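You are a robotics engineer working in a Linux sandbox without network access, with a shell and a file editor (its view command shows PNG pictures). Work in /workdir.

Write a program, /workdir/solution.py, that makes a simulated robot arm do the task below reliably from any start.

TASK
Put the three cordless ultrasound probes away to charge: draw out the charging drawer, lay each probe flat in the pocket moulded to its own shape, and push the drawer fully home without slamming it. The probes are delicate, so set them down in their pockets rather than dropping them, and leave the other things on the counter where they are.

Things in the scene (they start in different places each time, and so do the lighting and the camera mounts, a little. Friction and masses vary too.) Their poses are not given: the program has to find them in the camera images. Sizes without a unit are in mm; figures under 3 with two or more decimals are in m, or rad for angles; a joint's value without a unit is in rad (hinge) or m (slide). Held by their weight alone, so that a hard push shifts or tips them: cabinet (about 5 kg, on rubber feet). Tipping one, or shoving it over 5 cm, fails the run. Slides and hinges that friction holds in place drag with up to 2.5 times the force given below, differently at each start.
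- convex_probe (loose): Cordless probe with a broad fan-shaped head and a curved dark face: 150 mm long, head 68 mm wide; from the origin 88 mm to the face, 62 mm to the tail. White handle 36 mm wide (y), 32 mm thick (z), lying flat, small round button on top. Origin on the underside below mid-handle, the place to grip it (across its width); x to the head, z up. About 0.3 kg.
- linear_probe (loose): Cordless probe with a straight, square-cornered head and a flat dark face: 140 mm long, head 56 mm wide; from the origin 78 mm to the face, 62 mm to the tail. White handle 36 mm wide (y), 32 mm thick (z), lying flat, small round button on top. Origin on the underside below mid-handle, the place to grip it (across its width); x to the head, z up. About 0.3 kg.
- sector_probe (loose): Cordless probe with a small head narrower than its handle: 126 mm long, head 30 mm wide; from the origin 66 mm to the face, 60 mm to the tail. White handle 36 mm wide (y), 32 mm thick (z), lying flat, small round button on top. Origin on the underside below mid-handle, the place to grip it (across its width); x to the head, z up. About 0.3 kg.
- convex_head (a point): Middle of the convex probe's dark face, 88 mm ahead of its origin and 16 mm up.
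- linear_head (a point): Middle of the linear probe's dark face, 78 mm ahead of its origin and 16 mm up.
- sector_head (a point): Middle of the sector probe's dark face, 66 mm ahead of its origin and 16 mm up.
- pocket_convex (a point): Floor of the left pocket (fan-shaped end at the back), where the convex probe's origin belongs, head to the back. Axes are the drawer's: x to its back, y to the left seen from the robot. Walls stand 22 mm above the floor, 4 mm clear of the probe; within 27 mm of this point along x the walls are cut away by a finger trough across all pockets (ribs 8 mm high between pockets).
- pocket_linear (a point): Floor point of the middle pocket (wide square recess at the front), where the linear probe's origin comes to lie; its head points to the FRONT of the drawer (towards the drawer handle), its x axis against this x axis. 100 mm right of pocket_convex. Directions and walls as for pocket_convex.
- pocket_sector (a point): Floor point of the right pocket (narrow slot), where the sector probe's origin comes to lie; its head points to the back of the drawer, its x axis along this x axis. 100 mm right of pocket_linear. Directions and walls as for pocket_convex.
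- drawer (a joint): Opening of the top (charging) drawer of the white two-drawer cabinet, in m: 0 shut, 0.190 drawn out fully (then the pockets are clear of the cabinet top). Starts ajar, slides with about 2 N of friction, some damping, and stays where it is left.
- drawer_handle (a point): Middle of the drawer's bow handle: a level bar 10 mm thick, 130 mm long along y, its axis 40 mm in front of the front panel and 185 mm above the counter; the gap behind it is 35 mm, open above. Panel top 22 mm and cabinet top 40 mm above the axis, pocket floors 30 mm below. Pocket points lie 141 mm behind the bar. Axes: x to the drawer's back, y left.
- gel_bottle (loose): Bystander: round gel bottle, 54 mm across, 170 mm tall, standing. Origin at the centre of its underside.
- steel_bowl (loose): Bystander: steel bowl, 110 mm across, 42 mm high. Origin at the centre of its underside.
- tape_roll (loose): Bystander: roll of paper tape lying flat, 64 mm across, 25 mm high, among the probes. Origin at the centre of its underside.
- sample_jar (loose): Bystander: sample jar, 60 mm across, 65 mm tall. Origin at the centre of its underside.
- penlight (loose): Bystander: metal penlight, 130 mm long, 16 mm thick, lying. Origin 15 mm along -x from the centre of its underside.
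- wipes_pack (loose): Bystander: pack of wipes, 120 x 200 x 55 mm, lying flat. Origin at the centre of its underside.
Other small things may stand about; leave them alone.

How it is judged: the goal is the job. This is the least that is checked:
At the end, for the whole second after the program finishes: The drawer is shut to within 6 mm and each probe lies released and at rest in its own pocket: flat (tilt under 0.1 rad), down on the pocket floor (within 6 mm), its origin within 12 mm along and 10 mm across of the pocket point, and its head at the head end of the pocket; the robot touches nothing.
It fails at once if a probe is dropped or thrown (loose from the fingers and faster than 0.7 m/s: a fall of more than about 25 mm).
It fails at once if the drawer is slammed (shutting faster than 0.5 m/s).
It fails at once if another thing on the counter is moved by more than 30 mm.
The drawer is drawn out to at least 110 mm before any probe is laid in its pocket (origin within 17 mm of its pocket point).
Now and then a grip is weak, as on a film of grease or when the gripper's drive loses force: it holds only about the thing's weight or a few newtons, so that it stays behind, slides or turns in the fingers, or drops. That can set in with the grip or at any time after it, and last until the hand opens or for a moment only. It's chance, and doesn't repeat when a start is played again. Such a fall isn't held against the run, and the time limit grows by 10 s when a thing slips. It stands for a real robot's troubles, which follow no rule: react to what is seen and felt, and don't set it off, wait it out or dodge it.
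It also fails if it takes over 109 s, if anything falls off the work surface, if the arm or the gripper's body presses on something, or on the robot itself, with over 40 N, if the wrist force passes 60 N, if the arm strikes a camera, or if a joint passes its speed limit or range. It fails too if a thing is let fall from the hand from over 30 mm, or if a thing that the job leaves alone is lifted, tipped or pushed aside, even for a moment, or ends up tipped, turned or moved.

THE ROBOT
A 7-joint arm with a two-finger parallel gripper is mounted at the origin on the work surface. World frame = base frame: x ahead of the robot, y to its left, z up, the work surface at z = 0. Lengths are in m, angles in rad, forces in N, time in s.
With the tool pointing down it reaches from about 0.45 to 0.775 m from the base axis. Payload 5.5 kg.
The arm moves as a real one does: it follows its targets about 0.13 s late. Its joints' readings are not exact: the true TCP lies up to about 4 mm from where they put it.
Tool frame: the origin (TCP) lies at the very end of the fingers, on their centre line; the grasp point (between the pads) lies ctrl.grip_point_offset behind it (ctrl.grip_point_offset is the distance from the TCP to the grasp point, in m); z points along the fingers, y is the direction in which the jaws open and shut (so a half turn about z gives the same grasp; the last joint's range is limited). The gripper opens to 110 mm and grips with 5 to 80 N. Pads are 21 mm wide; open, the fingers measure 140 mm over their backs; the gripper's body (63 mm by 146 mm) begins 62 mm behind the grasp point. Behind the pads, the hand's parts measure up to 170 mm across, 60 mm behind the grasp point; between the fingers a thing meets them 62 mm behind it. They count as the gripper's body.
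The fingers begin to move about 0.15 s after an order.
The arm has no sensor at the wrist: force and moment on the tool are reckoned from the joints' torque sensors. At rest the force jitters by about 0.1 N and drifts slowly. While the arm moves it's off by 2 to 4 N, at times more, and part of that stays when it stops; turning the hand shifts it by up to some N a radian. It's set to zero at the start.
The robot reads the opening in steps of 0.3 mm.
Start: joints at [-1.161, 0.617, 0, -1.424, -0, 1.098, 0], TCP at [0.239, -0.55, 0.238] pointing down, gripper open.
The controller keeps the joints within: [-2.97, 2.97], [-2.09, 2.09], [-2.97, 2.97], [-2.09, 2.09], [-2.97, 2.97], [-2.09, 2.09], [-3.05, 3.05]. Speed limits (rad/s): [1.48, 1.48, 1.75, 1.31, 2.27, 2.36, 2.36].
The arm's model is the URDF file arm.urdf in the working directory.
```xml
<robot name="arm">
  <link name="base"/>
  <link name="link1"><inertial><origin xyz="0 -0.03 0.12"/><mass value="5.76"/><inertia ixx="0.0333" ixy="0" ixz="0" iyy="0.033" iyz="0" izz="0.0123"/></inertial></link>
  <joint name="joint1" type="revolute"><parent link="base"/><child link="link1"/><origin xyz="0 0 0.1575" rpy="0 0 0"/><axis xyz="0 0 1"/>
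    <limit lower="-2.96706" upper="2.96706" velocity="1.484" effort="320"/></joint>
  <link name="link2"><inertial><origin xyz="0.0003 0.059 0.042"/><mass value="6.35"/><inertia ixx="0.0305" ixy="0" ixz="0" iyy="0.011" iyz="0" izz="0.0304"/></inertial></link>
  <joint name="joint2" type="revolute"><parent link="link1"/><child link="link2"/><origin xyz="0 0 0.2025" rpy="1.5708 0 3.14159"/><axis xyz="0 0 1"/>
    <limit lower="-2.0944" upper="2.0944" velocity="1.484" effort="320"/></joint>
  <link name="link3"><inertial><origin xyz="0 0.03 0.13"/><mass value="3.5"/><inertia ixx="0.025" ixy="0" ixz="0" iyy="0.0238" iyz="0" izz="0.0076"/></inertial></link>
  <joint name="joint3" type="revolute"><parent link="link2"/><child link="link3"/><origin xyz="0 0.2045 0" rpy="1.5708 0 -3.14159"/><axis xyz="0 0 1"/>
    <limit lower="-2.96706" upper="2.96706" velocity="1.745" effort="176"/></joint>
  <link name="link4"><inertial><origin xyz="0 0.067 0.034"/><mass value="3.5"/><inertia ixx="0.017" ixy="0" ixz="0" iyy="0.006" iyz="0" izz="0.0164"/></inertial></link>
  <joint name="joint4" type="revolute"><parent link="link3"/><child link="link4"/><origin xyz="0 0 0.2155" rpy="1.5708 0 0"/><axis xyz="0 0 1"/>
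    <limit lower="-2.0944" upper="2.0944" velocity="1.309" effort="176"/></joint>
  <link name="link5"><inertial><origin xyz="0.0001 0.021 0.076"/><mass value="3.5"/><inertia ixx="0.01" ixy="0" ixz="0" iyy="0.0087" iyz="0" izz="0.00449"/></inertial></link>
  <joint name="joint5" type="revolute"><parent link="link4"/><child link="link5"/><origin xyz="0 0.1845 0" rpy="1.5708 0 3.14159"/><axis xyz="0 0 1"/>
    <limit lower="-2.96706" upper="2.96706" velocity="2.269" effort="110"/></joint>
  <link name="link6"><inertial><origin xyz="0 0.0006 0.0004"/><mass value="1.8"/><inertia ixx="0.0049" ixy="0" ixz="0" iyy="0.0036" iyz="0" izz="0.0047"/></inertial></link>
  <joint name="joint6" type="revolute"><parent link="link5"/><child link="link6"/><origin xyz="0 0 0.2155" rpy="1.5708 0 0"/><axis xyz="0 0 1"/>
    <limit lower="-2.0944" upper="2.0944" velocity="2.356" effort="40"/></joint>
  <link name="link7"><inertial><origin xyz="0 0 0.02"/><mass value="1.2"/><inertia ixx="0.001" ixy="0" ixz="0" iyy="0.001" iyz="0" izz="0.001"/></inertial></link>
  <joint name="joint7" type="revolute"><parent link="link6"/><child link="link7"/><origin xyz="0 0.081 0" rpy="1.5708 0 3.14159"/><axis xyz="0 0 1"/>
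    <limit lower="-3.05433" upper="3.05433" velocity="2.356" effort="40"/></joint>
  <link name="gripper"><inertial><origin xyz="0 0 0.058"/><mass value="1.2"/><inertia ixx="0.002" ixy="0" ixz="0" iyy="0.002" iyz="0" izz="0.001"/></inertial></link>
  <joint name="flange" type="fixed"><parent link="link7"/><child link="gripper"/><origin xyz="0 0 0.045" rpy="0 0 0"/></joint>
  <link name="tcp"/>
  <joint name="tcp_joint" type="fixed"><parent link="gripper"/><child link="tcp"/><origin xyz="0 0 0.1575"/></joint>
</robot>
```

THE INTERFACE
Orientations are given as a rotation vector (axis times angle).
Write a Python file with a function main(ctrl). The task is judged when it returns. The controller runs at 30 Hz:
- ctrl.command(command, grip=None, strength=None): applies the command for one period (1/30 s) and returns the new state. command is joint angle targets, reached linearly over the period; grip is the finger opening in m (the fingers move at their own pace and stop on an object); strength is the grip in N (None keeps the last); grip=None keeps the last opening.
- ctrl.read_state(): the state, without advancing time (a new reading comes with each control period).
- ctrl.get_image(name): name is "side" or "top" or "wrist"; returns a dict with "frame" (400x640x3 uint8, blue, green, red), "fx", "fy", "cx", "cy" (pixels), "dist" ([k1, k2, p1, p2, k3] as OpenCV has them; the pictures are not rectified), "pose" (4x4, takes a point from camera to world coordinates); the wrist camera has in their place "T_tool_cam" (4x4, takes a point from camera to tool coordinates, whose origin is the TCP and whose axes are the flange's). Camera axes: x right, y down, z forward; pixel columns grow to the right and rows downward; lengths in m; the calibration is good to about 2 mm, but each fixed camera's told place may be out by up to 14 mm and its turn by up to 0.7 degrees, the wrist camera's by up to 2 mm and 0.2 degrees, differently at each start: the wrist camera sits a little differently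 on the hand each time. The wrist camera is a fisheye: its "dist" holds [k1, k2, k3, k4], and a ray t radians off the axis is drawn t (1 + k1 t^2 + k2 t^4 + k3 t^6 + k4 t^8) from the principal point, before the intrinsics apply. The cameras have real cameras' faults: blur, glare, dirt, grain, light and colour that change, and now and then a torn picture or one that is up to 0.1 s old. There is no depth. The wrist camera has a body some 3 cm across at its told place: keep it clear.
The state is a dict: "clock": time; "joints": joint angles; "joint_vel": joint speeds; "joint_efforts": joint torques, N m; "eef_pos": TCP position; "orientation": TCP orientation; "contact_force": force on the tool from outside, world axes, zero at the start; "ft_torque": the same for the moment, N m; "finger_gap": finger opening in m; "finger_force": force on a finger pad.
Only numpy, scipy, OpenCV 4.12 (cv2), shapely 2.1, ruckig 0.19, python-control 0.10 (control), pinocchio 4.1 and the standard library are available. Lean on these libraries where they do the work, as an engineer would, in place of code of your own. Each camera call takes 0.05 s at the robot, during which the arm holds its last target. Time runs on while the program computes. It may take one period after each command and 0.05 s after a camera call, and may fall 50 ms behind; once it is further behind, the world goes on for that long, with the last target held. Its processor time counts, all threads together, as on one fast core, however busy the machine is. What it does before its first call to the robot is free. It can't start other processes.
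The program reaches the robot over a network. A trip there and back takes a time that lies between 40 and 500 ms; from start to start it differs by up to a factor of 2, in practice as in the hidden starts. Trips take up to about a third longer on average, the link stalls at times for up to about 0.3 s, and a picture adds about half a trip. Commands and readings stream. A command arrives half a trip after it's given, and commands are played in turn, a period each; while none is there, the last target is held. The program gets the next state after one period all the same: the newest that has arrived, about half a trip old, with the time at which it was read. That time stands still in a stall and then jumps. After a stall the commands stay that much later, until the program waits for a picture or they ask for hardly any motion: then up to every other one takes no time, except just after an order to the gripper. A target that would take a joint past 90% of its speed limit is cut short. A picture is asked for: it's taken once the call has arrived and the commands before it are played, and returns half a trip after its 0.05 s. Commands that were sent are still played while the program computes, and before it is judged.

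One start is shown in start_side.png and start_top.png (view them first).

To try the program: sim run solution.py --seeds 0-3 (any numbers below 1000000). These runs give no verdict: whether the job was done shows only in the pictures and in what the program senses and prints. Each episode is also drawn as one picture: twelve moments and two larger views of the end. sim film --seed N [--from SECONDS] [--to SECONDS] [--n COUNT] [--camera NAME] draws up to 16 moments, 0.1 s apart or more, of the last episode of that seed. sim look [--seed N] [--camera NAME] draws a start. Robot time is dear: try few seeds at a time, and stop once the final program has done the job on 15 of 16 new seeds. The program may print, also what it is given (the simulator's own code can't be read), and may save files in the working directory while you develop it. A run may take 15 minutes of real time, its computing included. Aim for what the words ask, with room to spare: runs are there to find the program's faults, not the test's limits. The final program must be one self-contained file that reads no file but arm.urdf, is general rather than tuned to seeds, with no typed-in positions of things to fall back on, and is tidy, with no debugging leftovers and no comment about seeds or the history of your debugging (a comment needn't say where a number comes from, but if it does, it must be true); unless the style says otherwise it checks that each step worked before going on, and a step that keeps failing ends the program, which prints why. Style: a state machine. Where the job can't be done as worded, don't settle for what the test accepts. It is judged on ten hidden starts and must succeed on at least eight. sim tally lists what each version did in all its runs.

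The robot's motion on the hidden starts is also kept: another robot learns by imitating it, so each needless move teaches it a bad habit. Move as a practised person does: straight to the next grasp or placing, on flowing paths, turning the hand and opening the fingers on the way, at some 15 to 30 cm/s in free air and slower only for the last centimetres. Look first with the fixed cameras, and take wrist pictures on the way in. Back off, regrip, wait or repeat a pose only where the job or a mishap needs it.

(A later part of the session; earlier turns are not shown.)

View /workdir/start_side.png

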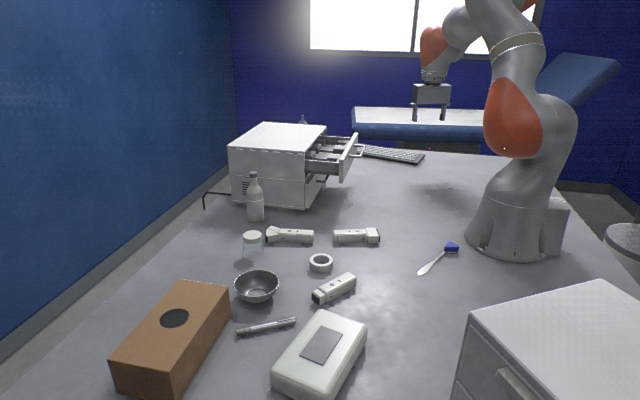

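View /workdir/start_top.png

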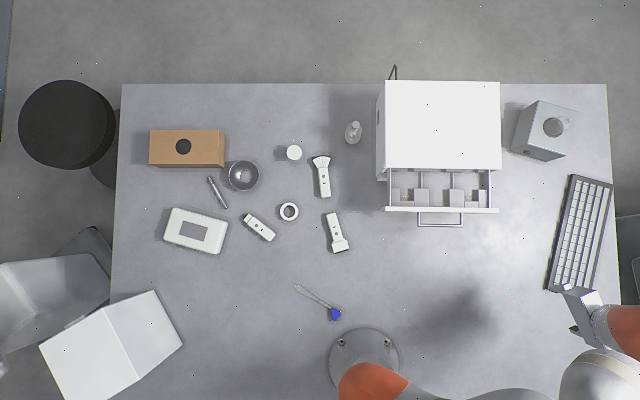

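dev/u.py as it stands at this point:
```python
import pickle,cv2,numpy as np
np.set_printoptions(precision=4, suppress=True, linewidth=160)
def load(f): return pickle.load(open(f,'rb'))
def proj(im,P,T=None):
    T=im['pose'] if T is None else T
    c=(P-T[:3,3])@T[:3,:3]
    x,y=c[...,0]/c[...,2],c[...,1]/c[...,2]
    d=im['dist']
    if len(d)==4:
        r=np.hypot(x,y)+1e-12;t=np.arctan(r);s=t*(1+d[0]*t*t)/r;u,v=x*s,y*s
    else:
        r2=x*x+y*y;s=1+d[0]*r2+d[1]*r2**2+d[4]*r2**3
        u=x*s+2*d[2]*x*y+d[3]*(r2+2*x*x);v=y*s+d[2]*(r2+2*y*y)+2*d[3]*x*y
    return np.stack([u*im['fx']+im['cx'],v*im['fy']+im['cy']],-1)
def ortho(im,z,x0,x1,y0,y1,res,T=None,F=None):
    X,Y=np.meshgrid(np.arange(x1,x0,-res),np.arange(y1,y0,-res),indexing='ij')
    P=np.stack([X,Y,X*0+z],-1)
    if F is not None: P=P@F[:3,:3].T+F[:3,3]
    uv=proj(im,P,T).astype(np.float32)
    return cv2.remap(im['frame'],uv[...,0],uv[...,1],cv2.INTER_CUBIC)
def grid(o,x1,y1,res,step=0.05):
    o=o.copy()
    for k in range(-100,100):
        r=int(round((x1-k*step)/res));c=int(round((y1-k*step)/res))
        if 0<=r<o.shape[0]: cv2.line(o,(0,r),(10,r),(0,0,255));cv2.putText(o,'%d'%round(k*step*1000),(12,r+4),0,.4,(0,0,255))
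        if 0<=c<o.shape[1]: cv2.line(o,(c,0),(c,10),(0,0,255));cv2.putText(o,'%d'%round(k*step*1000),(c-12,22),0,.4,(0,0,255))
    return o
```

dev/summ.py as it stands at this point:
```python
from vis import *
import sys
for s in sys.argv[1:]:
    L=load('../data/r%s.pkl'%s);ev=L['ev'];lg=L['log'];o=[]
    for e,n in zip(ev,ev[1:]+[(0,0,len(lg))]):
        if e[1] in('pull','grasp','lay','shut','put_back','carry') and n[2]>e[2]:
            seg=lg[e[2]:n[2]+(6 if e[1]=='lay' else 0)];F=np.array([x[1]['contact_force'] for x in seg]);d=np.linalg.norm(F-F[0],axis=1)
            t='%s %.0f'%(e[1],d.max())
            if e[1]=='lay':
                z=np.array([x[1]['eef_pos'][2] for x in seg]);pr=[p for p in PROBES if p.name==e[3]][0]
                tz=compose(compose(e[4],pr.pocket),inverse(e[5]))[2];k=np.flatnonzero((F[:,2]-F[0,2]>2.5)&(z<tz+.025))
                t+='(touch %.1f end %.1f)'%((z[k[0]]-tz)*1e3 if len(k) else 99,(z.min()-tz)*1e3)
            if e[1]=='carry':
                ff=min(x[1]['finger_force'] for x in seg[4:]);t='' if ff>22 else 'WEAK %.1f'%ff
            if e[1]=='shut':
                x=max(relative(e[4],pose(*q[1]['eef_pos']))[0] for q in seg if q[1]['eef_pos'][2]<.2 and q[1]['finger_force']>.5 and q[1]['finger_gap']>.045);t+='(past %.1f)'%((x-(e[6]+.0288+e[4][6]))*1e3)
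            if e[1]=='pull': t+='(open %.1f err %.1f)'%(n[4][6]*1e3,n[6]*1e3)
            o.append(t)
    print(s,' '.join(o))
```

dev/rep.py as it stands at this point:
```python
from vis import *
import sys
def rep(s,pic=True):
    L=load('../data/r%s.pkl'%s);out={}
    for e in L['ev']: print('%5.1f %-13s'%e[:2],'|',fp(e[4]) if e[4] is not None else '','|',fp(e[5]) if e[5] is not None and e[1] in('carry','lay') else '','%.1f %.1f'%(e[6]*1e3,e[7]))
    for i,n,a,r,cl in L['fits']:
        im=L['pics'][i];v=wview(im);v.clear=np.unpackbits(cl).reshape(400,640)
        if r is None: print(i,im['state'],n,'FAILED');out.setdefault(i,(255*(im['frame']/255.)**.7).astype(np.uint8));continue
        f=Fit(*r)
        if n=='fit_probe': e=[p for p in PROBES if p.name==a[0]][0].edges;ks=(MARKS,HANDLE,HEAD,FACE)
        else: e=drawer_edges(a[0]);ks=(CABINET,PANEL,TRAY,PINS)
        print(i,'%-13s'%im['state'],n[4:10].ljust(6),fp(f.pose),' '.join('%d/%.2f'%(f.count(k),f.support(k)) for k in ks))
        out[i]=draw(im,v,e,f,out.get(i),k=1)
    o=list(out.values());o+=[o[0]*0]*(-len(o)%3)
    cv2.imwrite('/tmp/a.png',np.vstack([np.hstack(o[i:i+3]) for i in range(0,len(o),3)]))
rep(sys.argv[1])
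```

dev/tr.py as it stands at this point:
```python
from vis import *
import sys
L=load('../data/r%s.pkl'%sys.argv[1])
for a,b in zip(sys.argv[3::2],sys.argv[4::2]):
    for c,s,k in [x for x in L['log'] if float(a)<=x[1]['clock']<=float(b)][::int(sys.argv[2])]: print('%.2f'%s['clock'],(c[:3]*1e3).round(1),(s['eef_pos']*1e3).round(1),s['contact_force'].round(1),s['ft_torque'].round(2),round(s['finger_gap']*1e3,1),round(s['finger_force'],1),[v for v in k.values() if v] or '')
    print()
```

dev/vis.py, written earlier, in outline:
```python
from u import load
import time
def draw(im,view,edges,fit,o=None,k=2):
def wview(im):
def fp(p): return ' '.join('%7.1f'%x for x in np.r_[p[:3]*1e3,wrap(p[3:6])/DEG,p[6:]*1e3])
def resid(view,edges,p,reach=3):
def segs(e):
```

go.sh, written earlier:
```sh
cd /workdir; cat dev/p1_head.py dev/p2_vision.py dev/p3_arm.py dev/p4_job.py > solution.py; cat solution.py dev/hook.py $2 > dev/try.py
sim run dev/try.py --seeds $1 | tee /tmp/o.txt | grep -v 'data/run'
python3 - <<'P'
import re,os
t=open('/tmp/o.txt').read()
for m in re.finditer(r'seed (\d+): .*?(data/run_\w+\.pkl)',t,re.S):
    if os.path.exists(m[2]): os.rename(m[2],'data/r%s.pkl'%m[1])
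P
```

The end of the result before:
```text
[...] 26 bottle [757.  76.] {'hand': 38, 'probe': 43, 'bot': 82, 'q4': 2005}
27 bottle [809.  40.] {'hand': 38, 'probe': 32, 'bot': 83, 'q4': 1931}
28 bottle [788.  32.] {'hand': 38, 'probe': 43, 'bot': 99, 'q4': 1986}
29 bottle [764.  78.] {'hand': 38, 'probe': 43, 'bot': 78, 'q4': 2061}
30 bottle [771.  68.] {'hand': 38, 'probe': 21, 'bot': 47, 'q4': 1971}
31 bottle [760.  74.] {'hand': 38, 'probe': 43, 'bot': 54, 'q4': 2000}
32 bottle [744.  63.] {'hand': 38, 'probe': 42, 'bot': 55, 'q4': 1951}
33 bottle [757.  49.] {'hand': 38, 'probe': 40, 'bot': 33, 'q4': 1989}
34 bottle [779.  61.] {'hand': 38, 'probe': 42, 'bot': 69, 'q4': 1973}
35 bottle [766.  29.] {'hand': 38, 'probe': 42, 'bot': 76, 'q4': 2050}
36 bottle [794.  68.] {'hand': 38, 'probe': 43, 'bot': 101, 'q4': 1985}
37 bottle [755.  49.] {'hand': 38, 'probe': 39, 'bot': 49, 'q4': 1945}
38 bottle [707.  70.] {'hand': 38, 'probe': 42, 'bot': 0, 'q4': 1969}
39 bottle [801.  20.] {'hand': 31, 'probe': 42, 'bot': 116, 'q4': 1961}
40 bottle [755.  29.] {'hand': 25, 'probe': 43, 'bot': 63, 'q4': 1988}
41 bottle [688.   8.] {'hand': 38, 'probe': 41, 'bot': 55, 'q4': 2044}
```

```bash
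cd /workdir/dev; python3 - <<'E'
from u import *
a=[grid(ortho(load('../data/s%d.pkl'%s)['top'],.03,.5,.88,-.08,.3,.001),.88,.3,.001)[:380,:380] for s in (38,14,41,5,33,9,22,13)]
cv2.imwrite('/tmp/a.png',np.vstack([np.hstack(a[:4]),np.hstack(a[4:])]))
E
```

View /tmp/a.png

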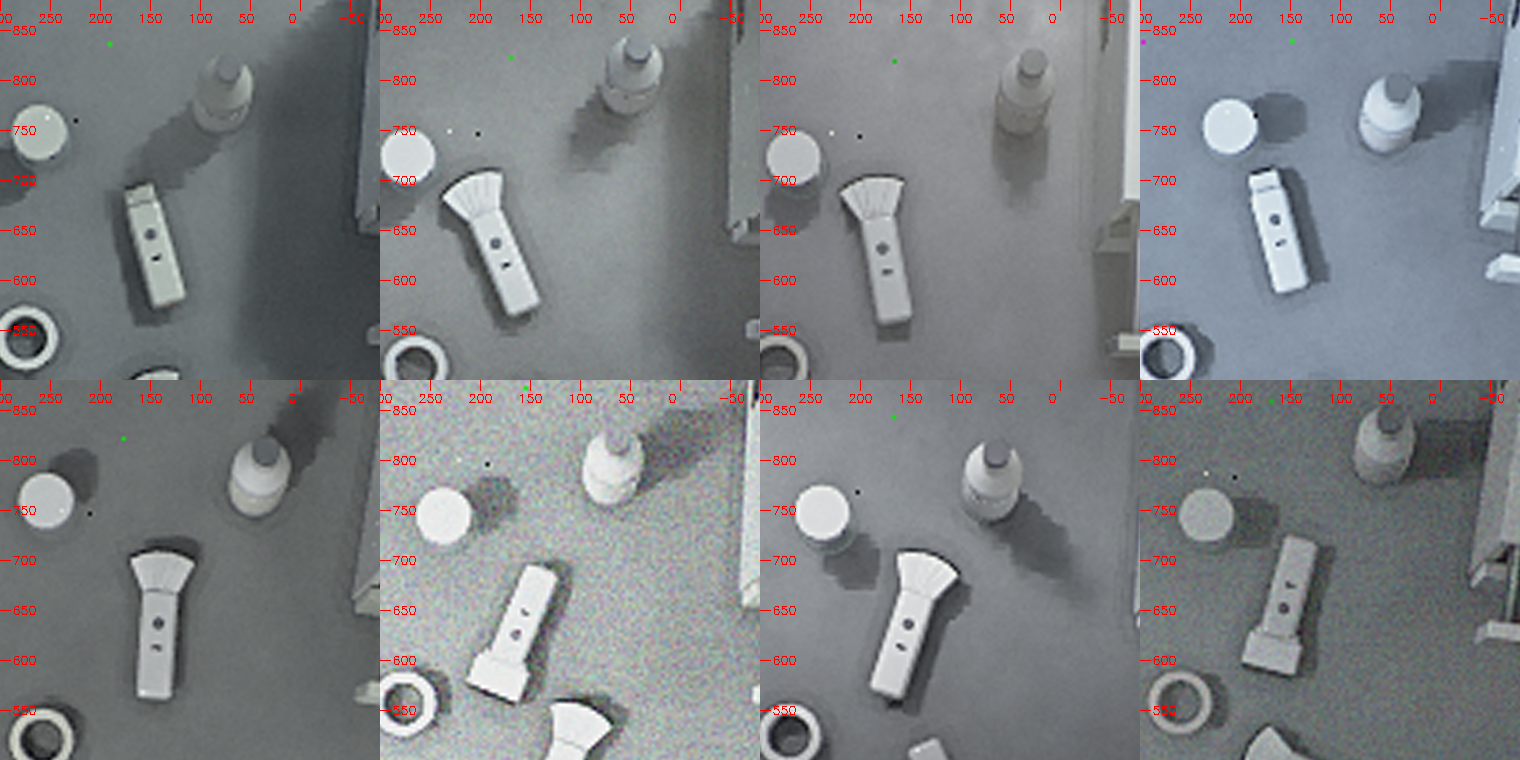

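```bash
cd /workdir/dev; sed -i "s/^_Y=.*/_Y={'sector probe':-1,'linear probe':.10,'convex probe':-.06}/" drop.py; bash go.sh 7,8 dev/drop.py; python3 summ.py 7 8; python3 rep.py 8 | grep -v '|'
```

View /tmp/a.png

```text
seed 7: stopped at 23.91 s: the force at the wrist passed 60 N (23.91 s, 0.54 s of it while the program computed)
  peaks (forces smoothed over 0.04 s; joint_speed as a share of its limit): {'wrist_N': 101.05, 'joint_speed': 0.48}
  printed:
    16.6 s: the sector probe is in its pocket
    FAULT 454.6 75.4 108.7 1.3 0.0 0.0
    21.8 s: the linear probe slipped out of the fingers
seed 8: ran (54.77 s, 3.83 s of it while the program computed)
  peaks (forces smoothed over 0.04 s; joint_speed as a share of its limit): {'wrist_N': 16.07, 'joint_speed': 0.55}
  printed:
    15.4 s: the sector probe is in its pocket
    FAULT 438.7 92.9 116.5 20.7 0.0 0.0
    21.4 s: the linear probe slipped out of the fingers
    25.8 s: the linear probe is not where it was last seen
    27.6 s: the linear probe is not to be found lying right side up
    35.0 s: the linear probe is not where it was last seen
    36.8 s: the linear probe is not to be found lying right side up
    44.1 s: the linear probe is not where it was last seen
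    45.9 s: the linear probe is not to be found lying right side up
    Stopped: the linear probe is not where it was last seen, 4 times
seed 7 drawn, picture: /workdir/pics/film_61_7.png
seed 8 drawn, picture: /workdir/pics/film_61_8.png
2 run
7 pull 9(open 185.3 err 0.3) grasp 9  lay 17(touch 0.2 end -0.0) grasp 9 WEAK 0.0 grasp 2
8 pull 10(open 185.6 err 0.6) grasp 3  lay 20(touch 0.4 end 0.1) grasp 10 WEAK 0.0
1 sight_drawer  drawer   506.9  -218.2     1.2    -8.3     0.0     0.0    88.1 50/1.00 85/0.91 91/0.95 35/0.97
2 pull          drawer   410.4  -204.7     0.5    -8.4     0.0     0.0   185.0 0/0.00 42/0.76 60/0.87 30/0.83
3 sight_probe   probe    632.3   135.1     0.2    13.2     0.0     0.0 28/1.00 62/0.89 12/1.00 12/1.00
4 sight_pocket  probe    535.2  -320.6   267.0    -7.1     0.8     0.0 19/0.68 5/0.26 6/0.50 10/0.83
4 sight_pocket  drawer   410.1  -205.1     0.9    -8.5     0.0     0.0   184.9 33/0.97 17/0.89 107/0.88 19/0.53
5 release       probe    534.4  -324.6   156.4    -8.5     1.1     0.0 28/1.00 23/0.70 12/1.00 12/1.00
6 sight_probe   probe    440.6   103.8    -0.9  -158.4     0.0     0.0 28/1.00 48/0.83 14/0.88 17/1.00
7 search fit_probe FAILED
7 search fit_probe FAILED
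7 search fit_probe FAILED
9 sight_probe fit_probe FAILED
10 sight_probe fit_probe FAILED
11 search fit_probe FAILED
11 search fit_probe FAILED
11 search fit_probe FAILED
13 search fit_probe FAILED
13 search fit_probe FAILED
13 search fit_probe FAILED
15 sight_probe fit_probe FAILED
16 sight_probe fit_probe FAILED
17 search fit_probe FAILED
17 search fit_probe FAILED
17 search fit_probe FAILED
19 search fit_probe FAILED
19 search fit_probe FAILED
19 search fit_probe FAILED
21 sight_probe fit_probe FAILED
22 sight_probe fit_probe FAILED
23 search fit_probe FAILED
23 search fit_probe FAILED
23 search fit_probe FAILED
25 search fit_probe FAILED
25 search fit_probe FAILED
25 search fit_probe FAILED
27 sight_probe fit_probe FAILED
28 sight_probe fit_probe FAILED
```

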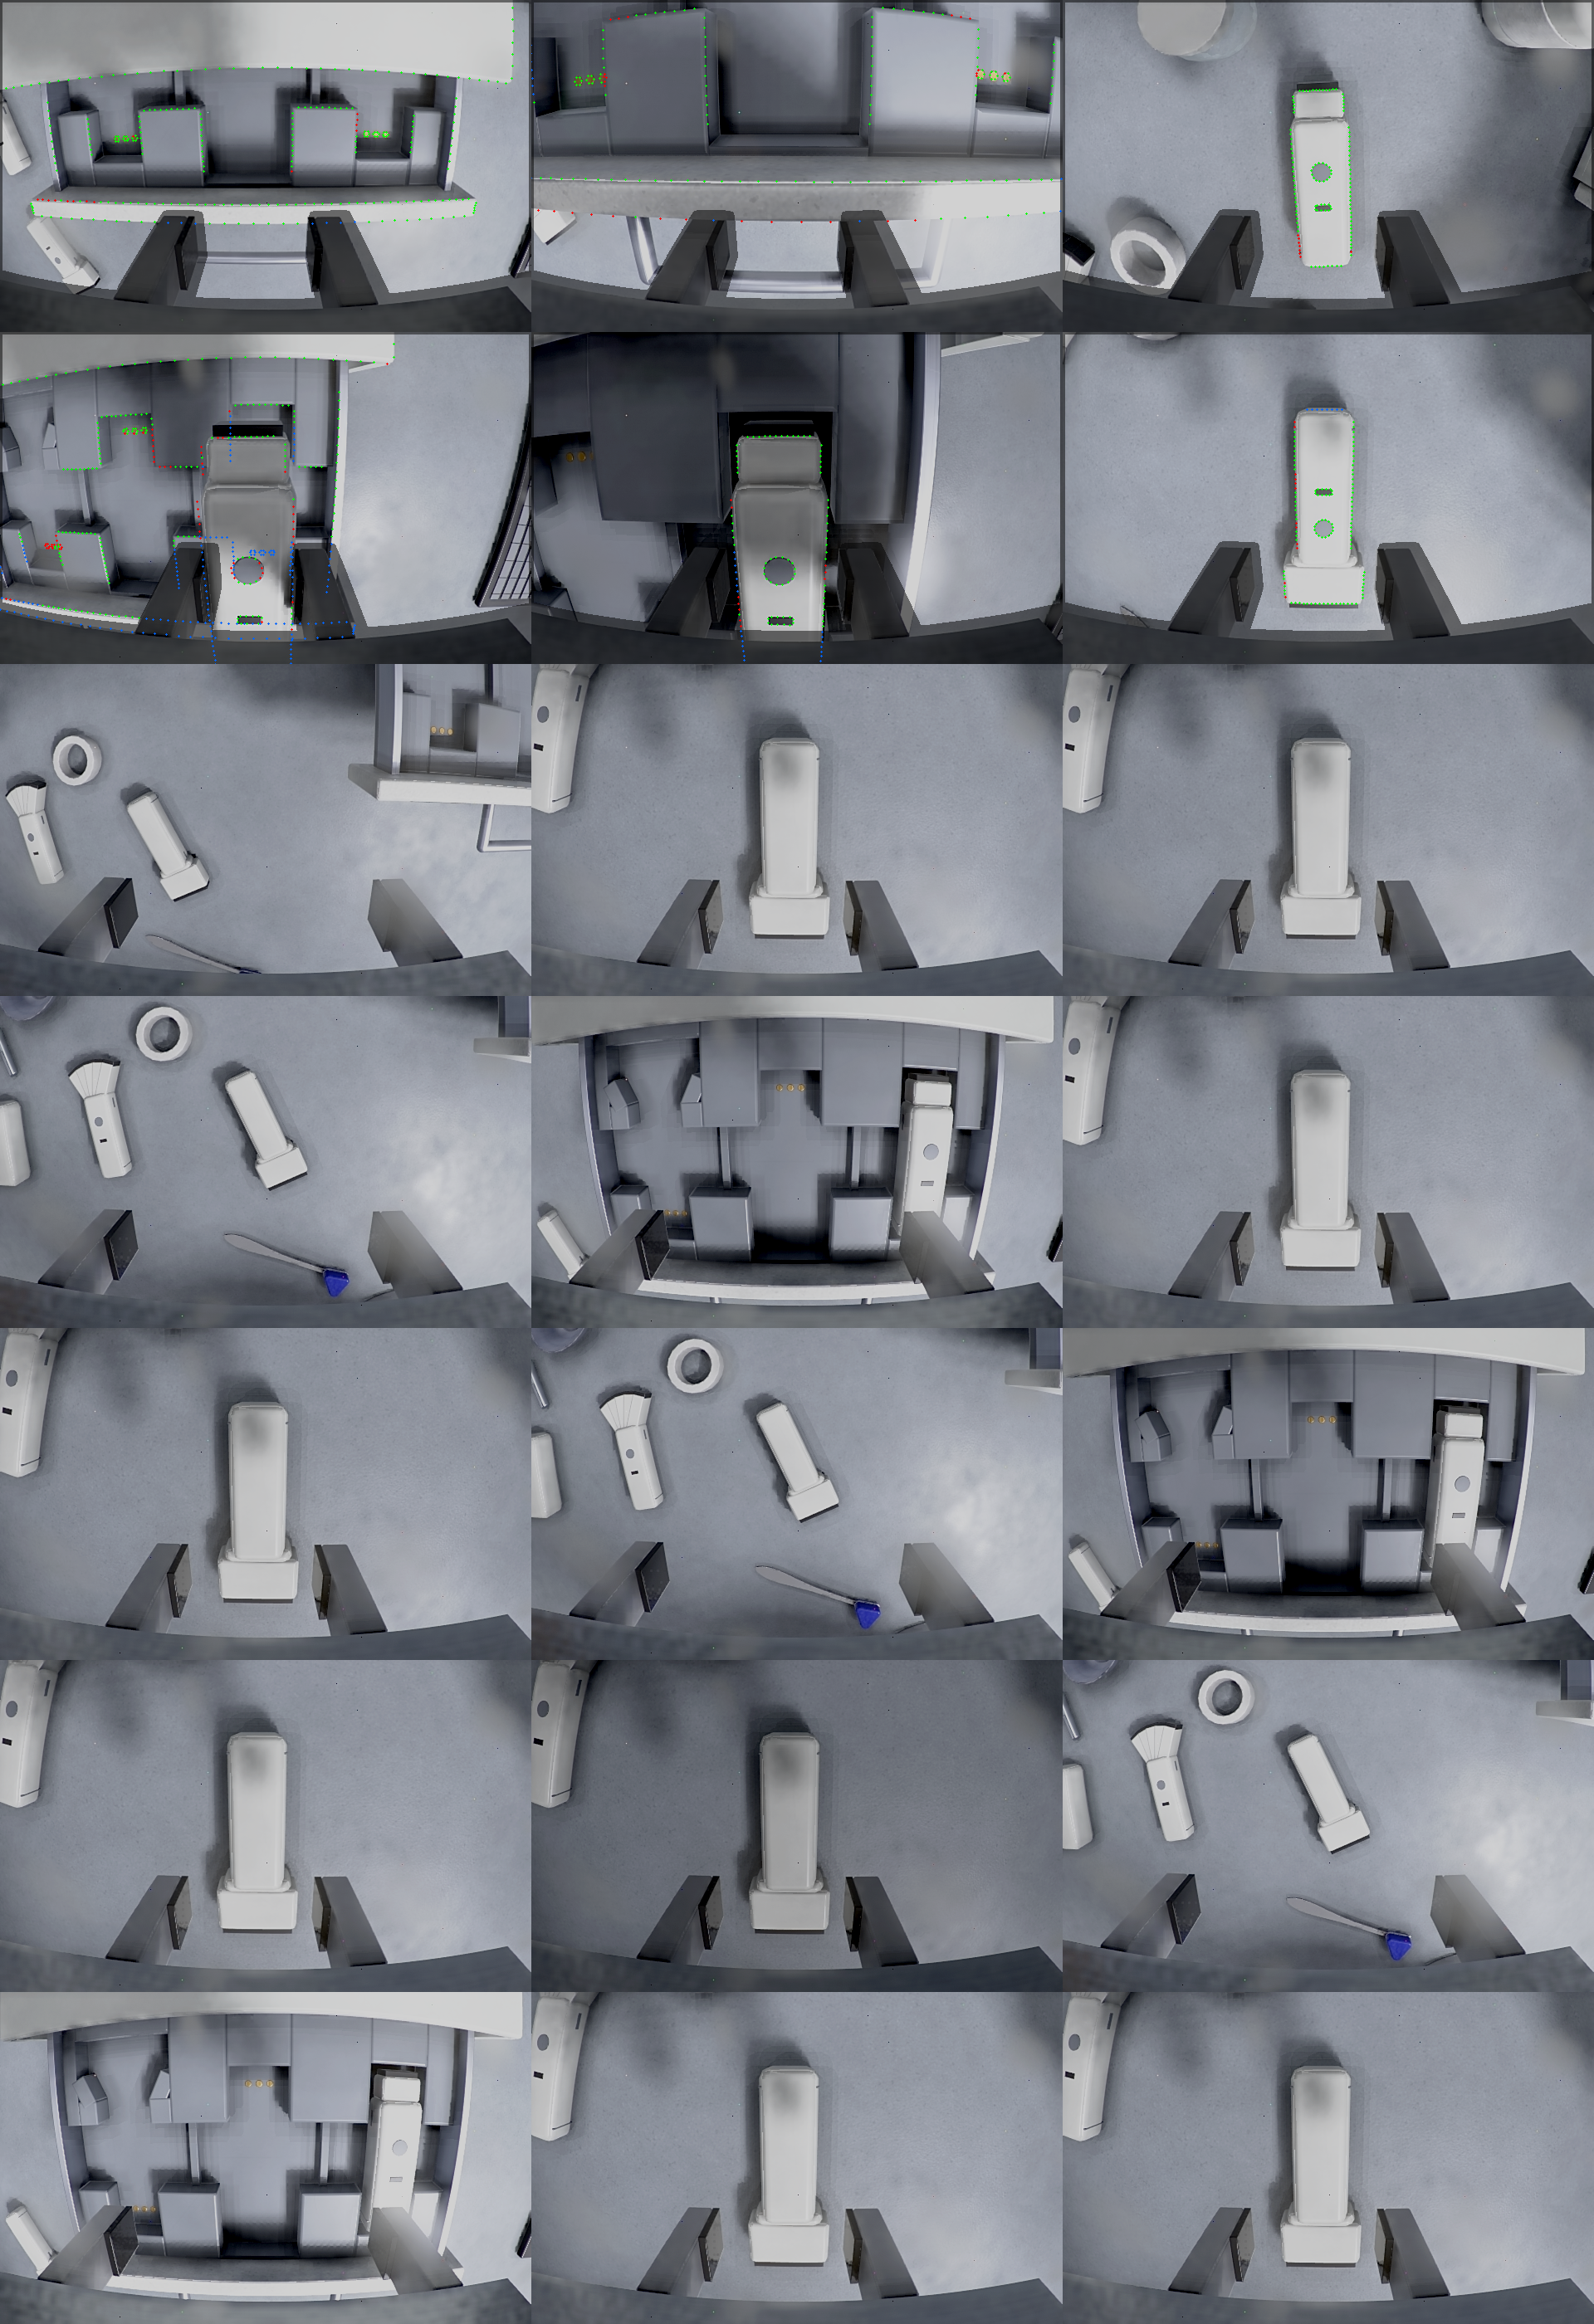

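```bash
cd /workdir/dev; python3 rep.py 7 | tail -14; python3 tr.py 7 2 22.8 24|cut -c1-120; sim film --seed 7 --from 21 --to 23.9 --n 12 --camera side
```

View /tmp/a.png

```text
 15.9 release       |   408.4  -173.4     1.2    -8.9     0.0     0.0   184.8 |  0.3 1.0
 16.6 sight_probe   |   408.4  -173.4     1.2    -8.9     0.0     0.0   184.8 |  0.3 1.0
 19.5 grasp         |   408.4  -173.4     1.2    -8.9     0.0     0.0   184.8 |  0.3 1.0
 21.1 carry         |   408.4  -173.4     1.2    -8.9     0.0     0.0   184.8 |     6.0     0.0   -13.0  -180.0     0.0     0.0 0.3 1.0
 21.8 sight_probe   |   408.4  -173.4     1.2    -8.9     0.0     0.0   184.8 |  0.3 1.0
 22.8 grasp         |   408.4  -173.4     1.2    -8.9     0.0     0.0   184.8 |  0.3 1.0
1 sight_drawer  drawer   514.3  -189.1     1.1    -8.7     0.0     0.0    78.4 44/0.86 91/0.95 72/0.78 35/0.97
2 pull          drawer   408.7  -173.2     0.4    -8.8     0.0     0.0   185.0 0/0.00 44/0.79 61/0.90 32/0.89
3 sight_probe   probe    452.8   374.9     0.5    74.2     0.0     0.0 28/1.00 68/0.97 12/1.00 12/1.00
4 sight_pocket  probe    532.7  -290.8   267.3    -8.4     1.3     0.0 28/1.00 12/0.71 10/0.83 12/1.00
4 sight_pocket  drawer   408.4  -173.4     1.2    -8.9     0.0     0.0   184.8 33/0.97 25/1.00 109/0.93 24/0.86
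5 release       probe    531.9  -293.9   156.5    -8.6     1.2     0.0 28/1.00 33/0.97 12/1.00 12/1.00
6 sight_probe   probe    459.6    76.2    -1.5  -178.4     0.0     0.0 28/1.00 33/0.50 16/1.00 17/1.00
7 sight_probe   probe    456.4    79.3    -7.1  -178.4    -2.1    -0.8 28/1.00 58/0.88 6/1.00 16/1.00
22.82 [454.4  75.9 159.9] [454.4  75.9 160. ] [-1.9  1.9 -0.3] [ 0.24  0.19 -0.18] 28.1 0.0 
22.88 [454.3  76.  158.9] [454.4  75.9 160. ] [-1.8  2.  -0.4] [ 0.24  0.2  -0.18] 28.1 0.0 
22.93 [454.3  76.1 154.9] [454.4  75.9 160. ] [-1.9  1.8 -0.3] [ 0.24  0.19 -0.18] 28.1 0.0 
23.02 [454.2  76.3 146.9] [454.4  76.  159.9] [-1.8  2.   0.1] [ 0.25  0.19 -0.18] 28.1 0.0 
23.05 [454.   76.6 135.4] [454.4  76.  159.7] [-2.1  1.9  0.2] [ 0.23  0.21 -0.18] 28.1 0.0 
23.14 [453.8  77.  122.2] [454.4  76.  157.3] [-2.   2.1  1.5] [ 0.24  0.24 -0.2 ] 28.1 0.0 
23.22 [453.5  77.4 108.9] [454.3  76.2 152.4] [-1.8  1.9  0.2] [ 0.23  0.17 -0.17] 28.1 0.0 
23.27 [453.3  77.8  95.6] [454.3  76.3 148.1] [-1.7  1.4  1.5] [ 0.2   0.15 -0.15] 28.1 0.0 
23.34 [453.1  78.1  82.3] [454.3  76.6 138.1] [-2.2  1.1  1. ] [ 0.14  0.22 -0.15] 28.1 0.0 
23.40 [452.9  78.5  68.9] [454.1  76.9 128.1] [-3.7  1.9 -0. ] [ 0.26  0.36 -0.27] 28.1 0.0 
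23.48 [452.6  78.8  55.6] [453.9  77.3 112.3] [-3.5  0.9 -0.3] [ 0.13  0.35 -0.22] 28.1 0.0 
23.53 [452.2  79.   42.6] [453.7  77.6 102.4] [-3.   1.5 -1.2] [ 0.22  0.25 -0.21] 28.1 0.0 
23.59 [451.8  79.   31.1] [453.5  78.   90.9] [-2.3  1.7 -0.3] [ 0.22  0.21 -0.2 ] 28.1 0.0 
23.66 [451.5  79.   21.8] [453.3  78.3  77.6] [-1.2  1.   0.7] [ 0.09  0.13 -0.11] 28.1 0.0 
23.74 [451.2  79.   15.1] [452.9  78.7  61. ] [-0.4  1.   0.3] [ 0.09  0.02 -0.08] 28.1 0.0 
23.80 [451.1  79.   10.4] [452.6  78.9  49.7] [-1.6  1.3 -0.2] [ 0.12  0.16 -0.14] 28.1 0.0 

picture: /workdir/dev/pics/part_0_7.png
```

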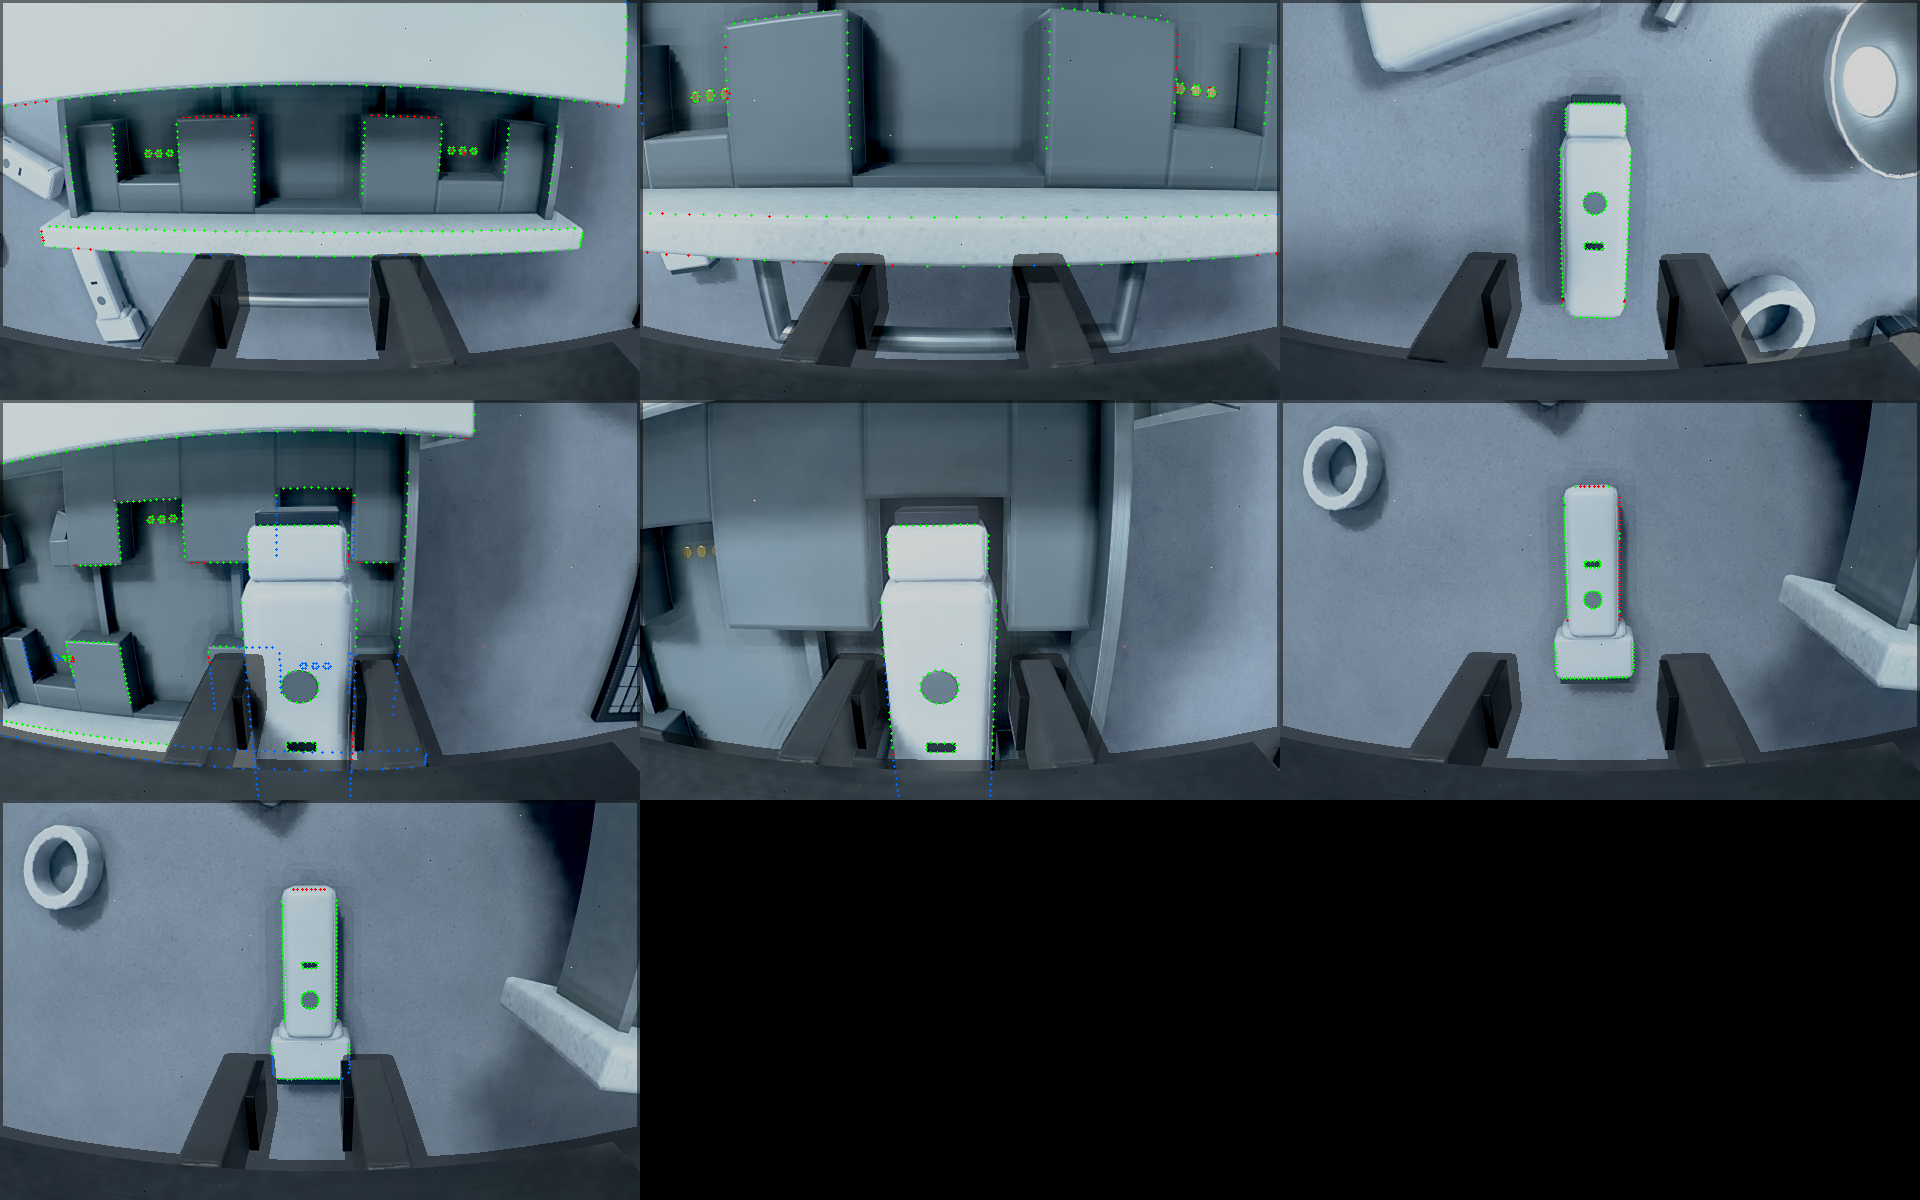

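```bash
cd /workdir/dev; cat > cal.py <<'E'
from vis import *
R={p.name:{'sight_probe':[],'sight_pocket':[]} for p in PROBES}
for s in (0,1,2,3,4,5,6,7,8,9,11):
    L=load('../data/r%d.pkl'%s);dz=L['ev'][2][4][2]
    for i,n,a,r,c in L['fits']:
        im=L['pics'][i]
        if n!='fit_probe' or r is None or im['state'] not in('sight_probe','sight_pocket'): continue
        p=[p for p in PROBES if p.name==a[0]][0];v=wview(im);g=r[0].copy();g[4:]=0
        if im['state']=='sight_probe': g[2]=dz
        else:
            e=[e for e in L['ev'] if e[1]=='carry' and e[0]<im['st']['clock']][-1];g[2]=im['cmd'][2]-(L['log'][e[2]-1][0][2]-dz)
        f=refine(v,p.edges,g,spread_of(3,0,1));R[a[0]][im['state']].append(resid(v,p.edges,f.pose,4)[0])
import warnings;warnings.simplefilter('ignore')
for p in PROBES:
    print(p.name)
    for k,m in segs(p.edges).items():
        print('  %-26s'%(k,),*['%5.2f +-%.2f'%(np.nanmedian(x),np.nanstd(x)) for x in [np.nanmedian(np.array(R[p.name][t])[:,m],1) for t in R[p.name]]])
E
python3 cal.py
```

```text
sector probe
  (0, -1.0, 0.0, 0)          -0.03 +-0.15 -0.15 +-0.27
  (0, -1.0, 1.0, 0)           0.02 +-0.11 -0.06 +-0.14
  (0, -0.0, 1.0, 0)           0.18 +-0.13  0.06 +-0.26
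  (0, 1.0, 1.0, 0)            0.17 +-0.10  0.04 +-0.42
  (0, 1.0, 0.0, 0)            0.07 +-0.06  0.00 +-0.20
  (0, 1.0, -1.0, 0)           0.08 +-0.08 -0.07 +-0.39
  (0, 0.0, -1.0, 0)           0.11 +-0.15 -0.00 +-0.30
  (0, -1.0, -1.0, 0)          0.02 +-0.21 -0.08 +-0.11
  (0, 1.0, -0.0, -14.0)      -0.15 +-0.09 -0.18 +-0.70
  (0, 0.0, -1.0, -5.0)        0.01 +-0.20  0.01 +-0.40
  (0, -1.0, -0.0, 10.0)      -0.07 +-0.15 -0.02 +-0.61
  (0, 0.0, 1.0, -5.0)         0.04 +-0.17 -0.01 +-0.15
  (1, 0.0, -1.0, 18.0)       -0.09 +-0.19 -0.15 +-0.16
  (1, 0.0, 1.0, 18.0)        -0.18 +-0.33 -0.10 +-0.28
  (1, -1.0, -0.0, 60.0)      -0.96 +-0.37   nan +-nan
  (2, 0.0, -1.0, 15.0)       -0.08 +-0.08  0.04 +-0.39
  (2, 0.0, 1.0, 15.0)        -0.08 +-0.12 -0.01 +-0.28
  (3, 1.0, -0.0, 62.0)       -0.04 +-0.06  0.01 +-0.07
linear probe
  (0, -1.0, 0.0, 0)          -0.04 +-0.18  0.07 +-0.34
  (0, -1.0, 1.0, 0)           0.01 +-0.21  0.08 +-0.51
  (0, -0.0, 1.0, 0)           0.04 +-0.17  0.14 +-0.14
  (0, 1.0, 1.0, 0)           -0.02 +-0.18 -0.33 +-0.37
  (0, 1.0, 0.0, 0)            0.03 +-0.21 -0.39 +-0.27
  (0, 1.0, -1.0, 0)           0.01 +-0.17 -0.42 +-0.24
  (0, 0.0, -1.0, 0)           0.08 +-0.13  0.02 +-0.31
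  (0, -1.0, -1.0, 0)          0.03 +-0.10  0.04 +-0.25
  (0, 1.0, -0.0, -14.0)       0.15 +-0.17  0.01 +-0.22
  (0, 0.0, -1.0, -5.0)        0.22 +-0.15  0.05 +-0.20
  (0, -1.0, -0.0, 10.0)      -0.16 +-0.23 -0.08 +-0.11
  (0, 0.0, 1.0, -5.0)        -0.03 +-0.18 -0.03 +-0.31
  (1, 0.0, -1.0, 18.0)       -0.24 +-0.18 -0.12 +-0.21
  (1, 0.0, 1.0, 18.0)        -0.33 +-0.37 -0.12 +-0.26
  (1, -1.0, -0.0, 62.0)       0.18 +-0.58  0.79 +-0.29
  (2, 0.0, -1.0, 28.0)       -0.39 +-0.37   nan +-nan
  (2, 0.0, 1.0, 28.0)        -0.19 +-0.25   nan +-nan
  (3, 1.0, -0.0, 74.0)       -0.09 +-0.23   nan +-nan
convex probe
  (0, -1.0, 0.0, 0)          -0.19 +-0.16 -0.83 +-0.24
  (0, -1.0, 1.0, 0)          -0.03 +-0.12 -0.45 +-0.11
  (0, -0.0, 1.0, 0)           0.14 +-0.09  0.15 +-0.16
  (0, 1.0, 1.0, 0)            0.14 +-0.15  0.56 +-0.28
  (0, 1.0, 0.0, 0)            0.11 +-0.18  0.61 +-0.31
  (0, 1.0, -1.0, 0)           0.06 +-0.21  0.30 +-0.21
  (0, 0.0, -1.0, 0)           0.04 +-0.17 -0.02 +-0.08
  (0, -1.0, -1.0, 0)         -0.07 +-0.15 -0.49 +-0.22
  (0, 1.0, -0.0, -14.0)      -0.00 +-0.27   nan +-nan
  (0, 0.0, -1.0, -5.0)        0.06 +-0.21 -0.02 +-0.15
  (0, -1.0, -0.0, 10.0)      -0.14 +-0.11 -0.64 +-0.31
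  (0, 0.0, 1.0, -5.0)         0.01 +-0.14 -0.13 +-0.34
  (1, 0.0, -1.0, 18.0)       -0.24 +-0.16  0.02 +-0.20
  (1, 0.0, 1.0, 18.0)        -0.11 +-0.24 -0.14 +-0.20
  (1, -1.0, -0.0, 62.0)      -1.13 +-0.20   nan +-nan
  (2, -0.43, -0.9, -3.9)     -0.01 +-0.07 -0.21 +-0.46
  (2, -0.43, 0.9, -3.9)      -0.03 +-0.04 -0.17 +-0.44
  (3, 0.9, -0.43, 81.9)      -0.57 +-0.36 -0.12 +-0.10
  (3, 0.97, -0.23, 83.7)     -0.50 +-0.31 -0.04 +-0.03
  (3, 1.0, -0.0, 84.4)       -0.16 +-0.34  0.12 +-0.05
  (3, 0.97, 0.23, 83.7)      -0.48 +-0.31 -0.06 +-0.05
  (3, 0.9, 0.43, 81.9)       -0.49 +-0.29 -0.18 +-0.06
```

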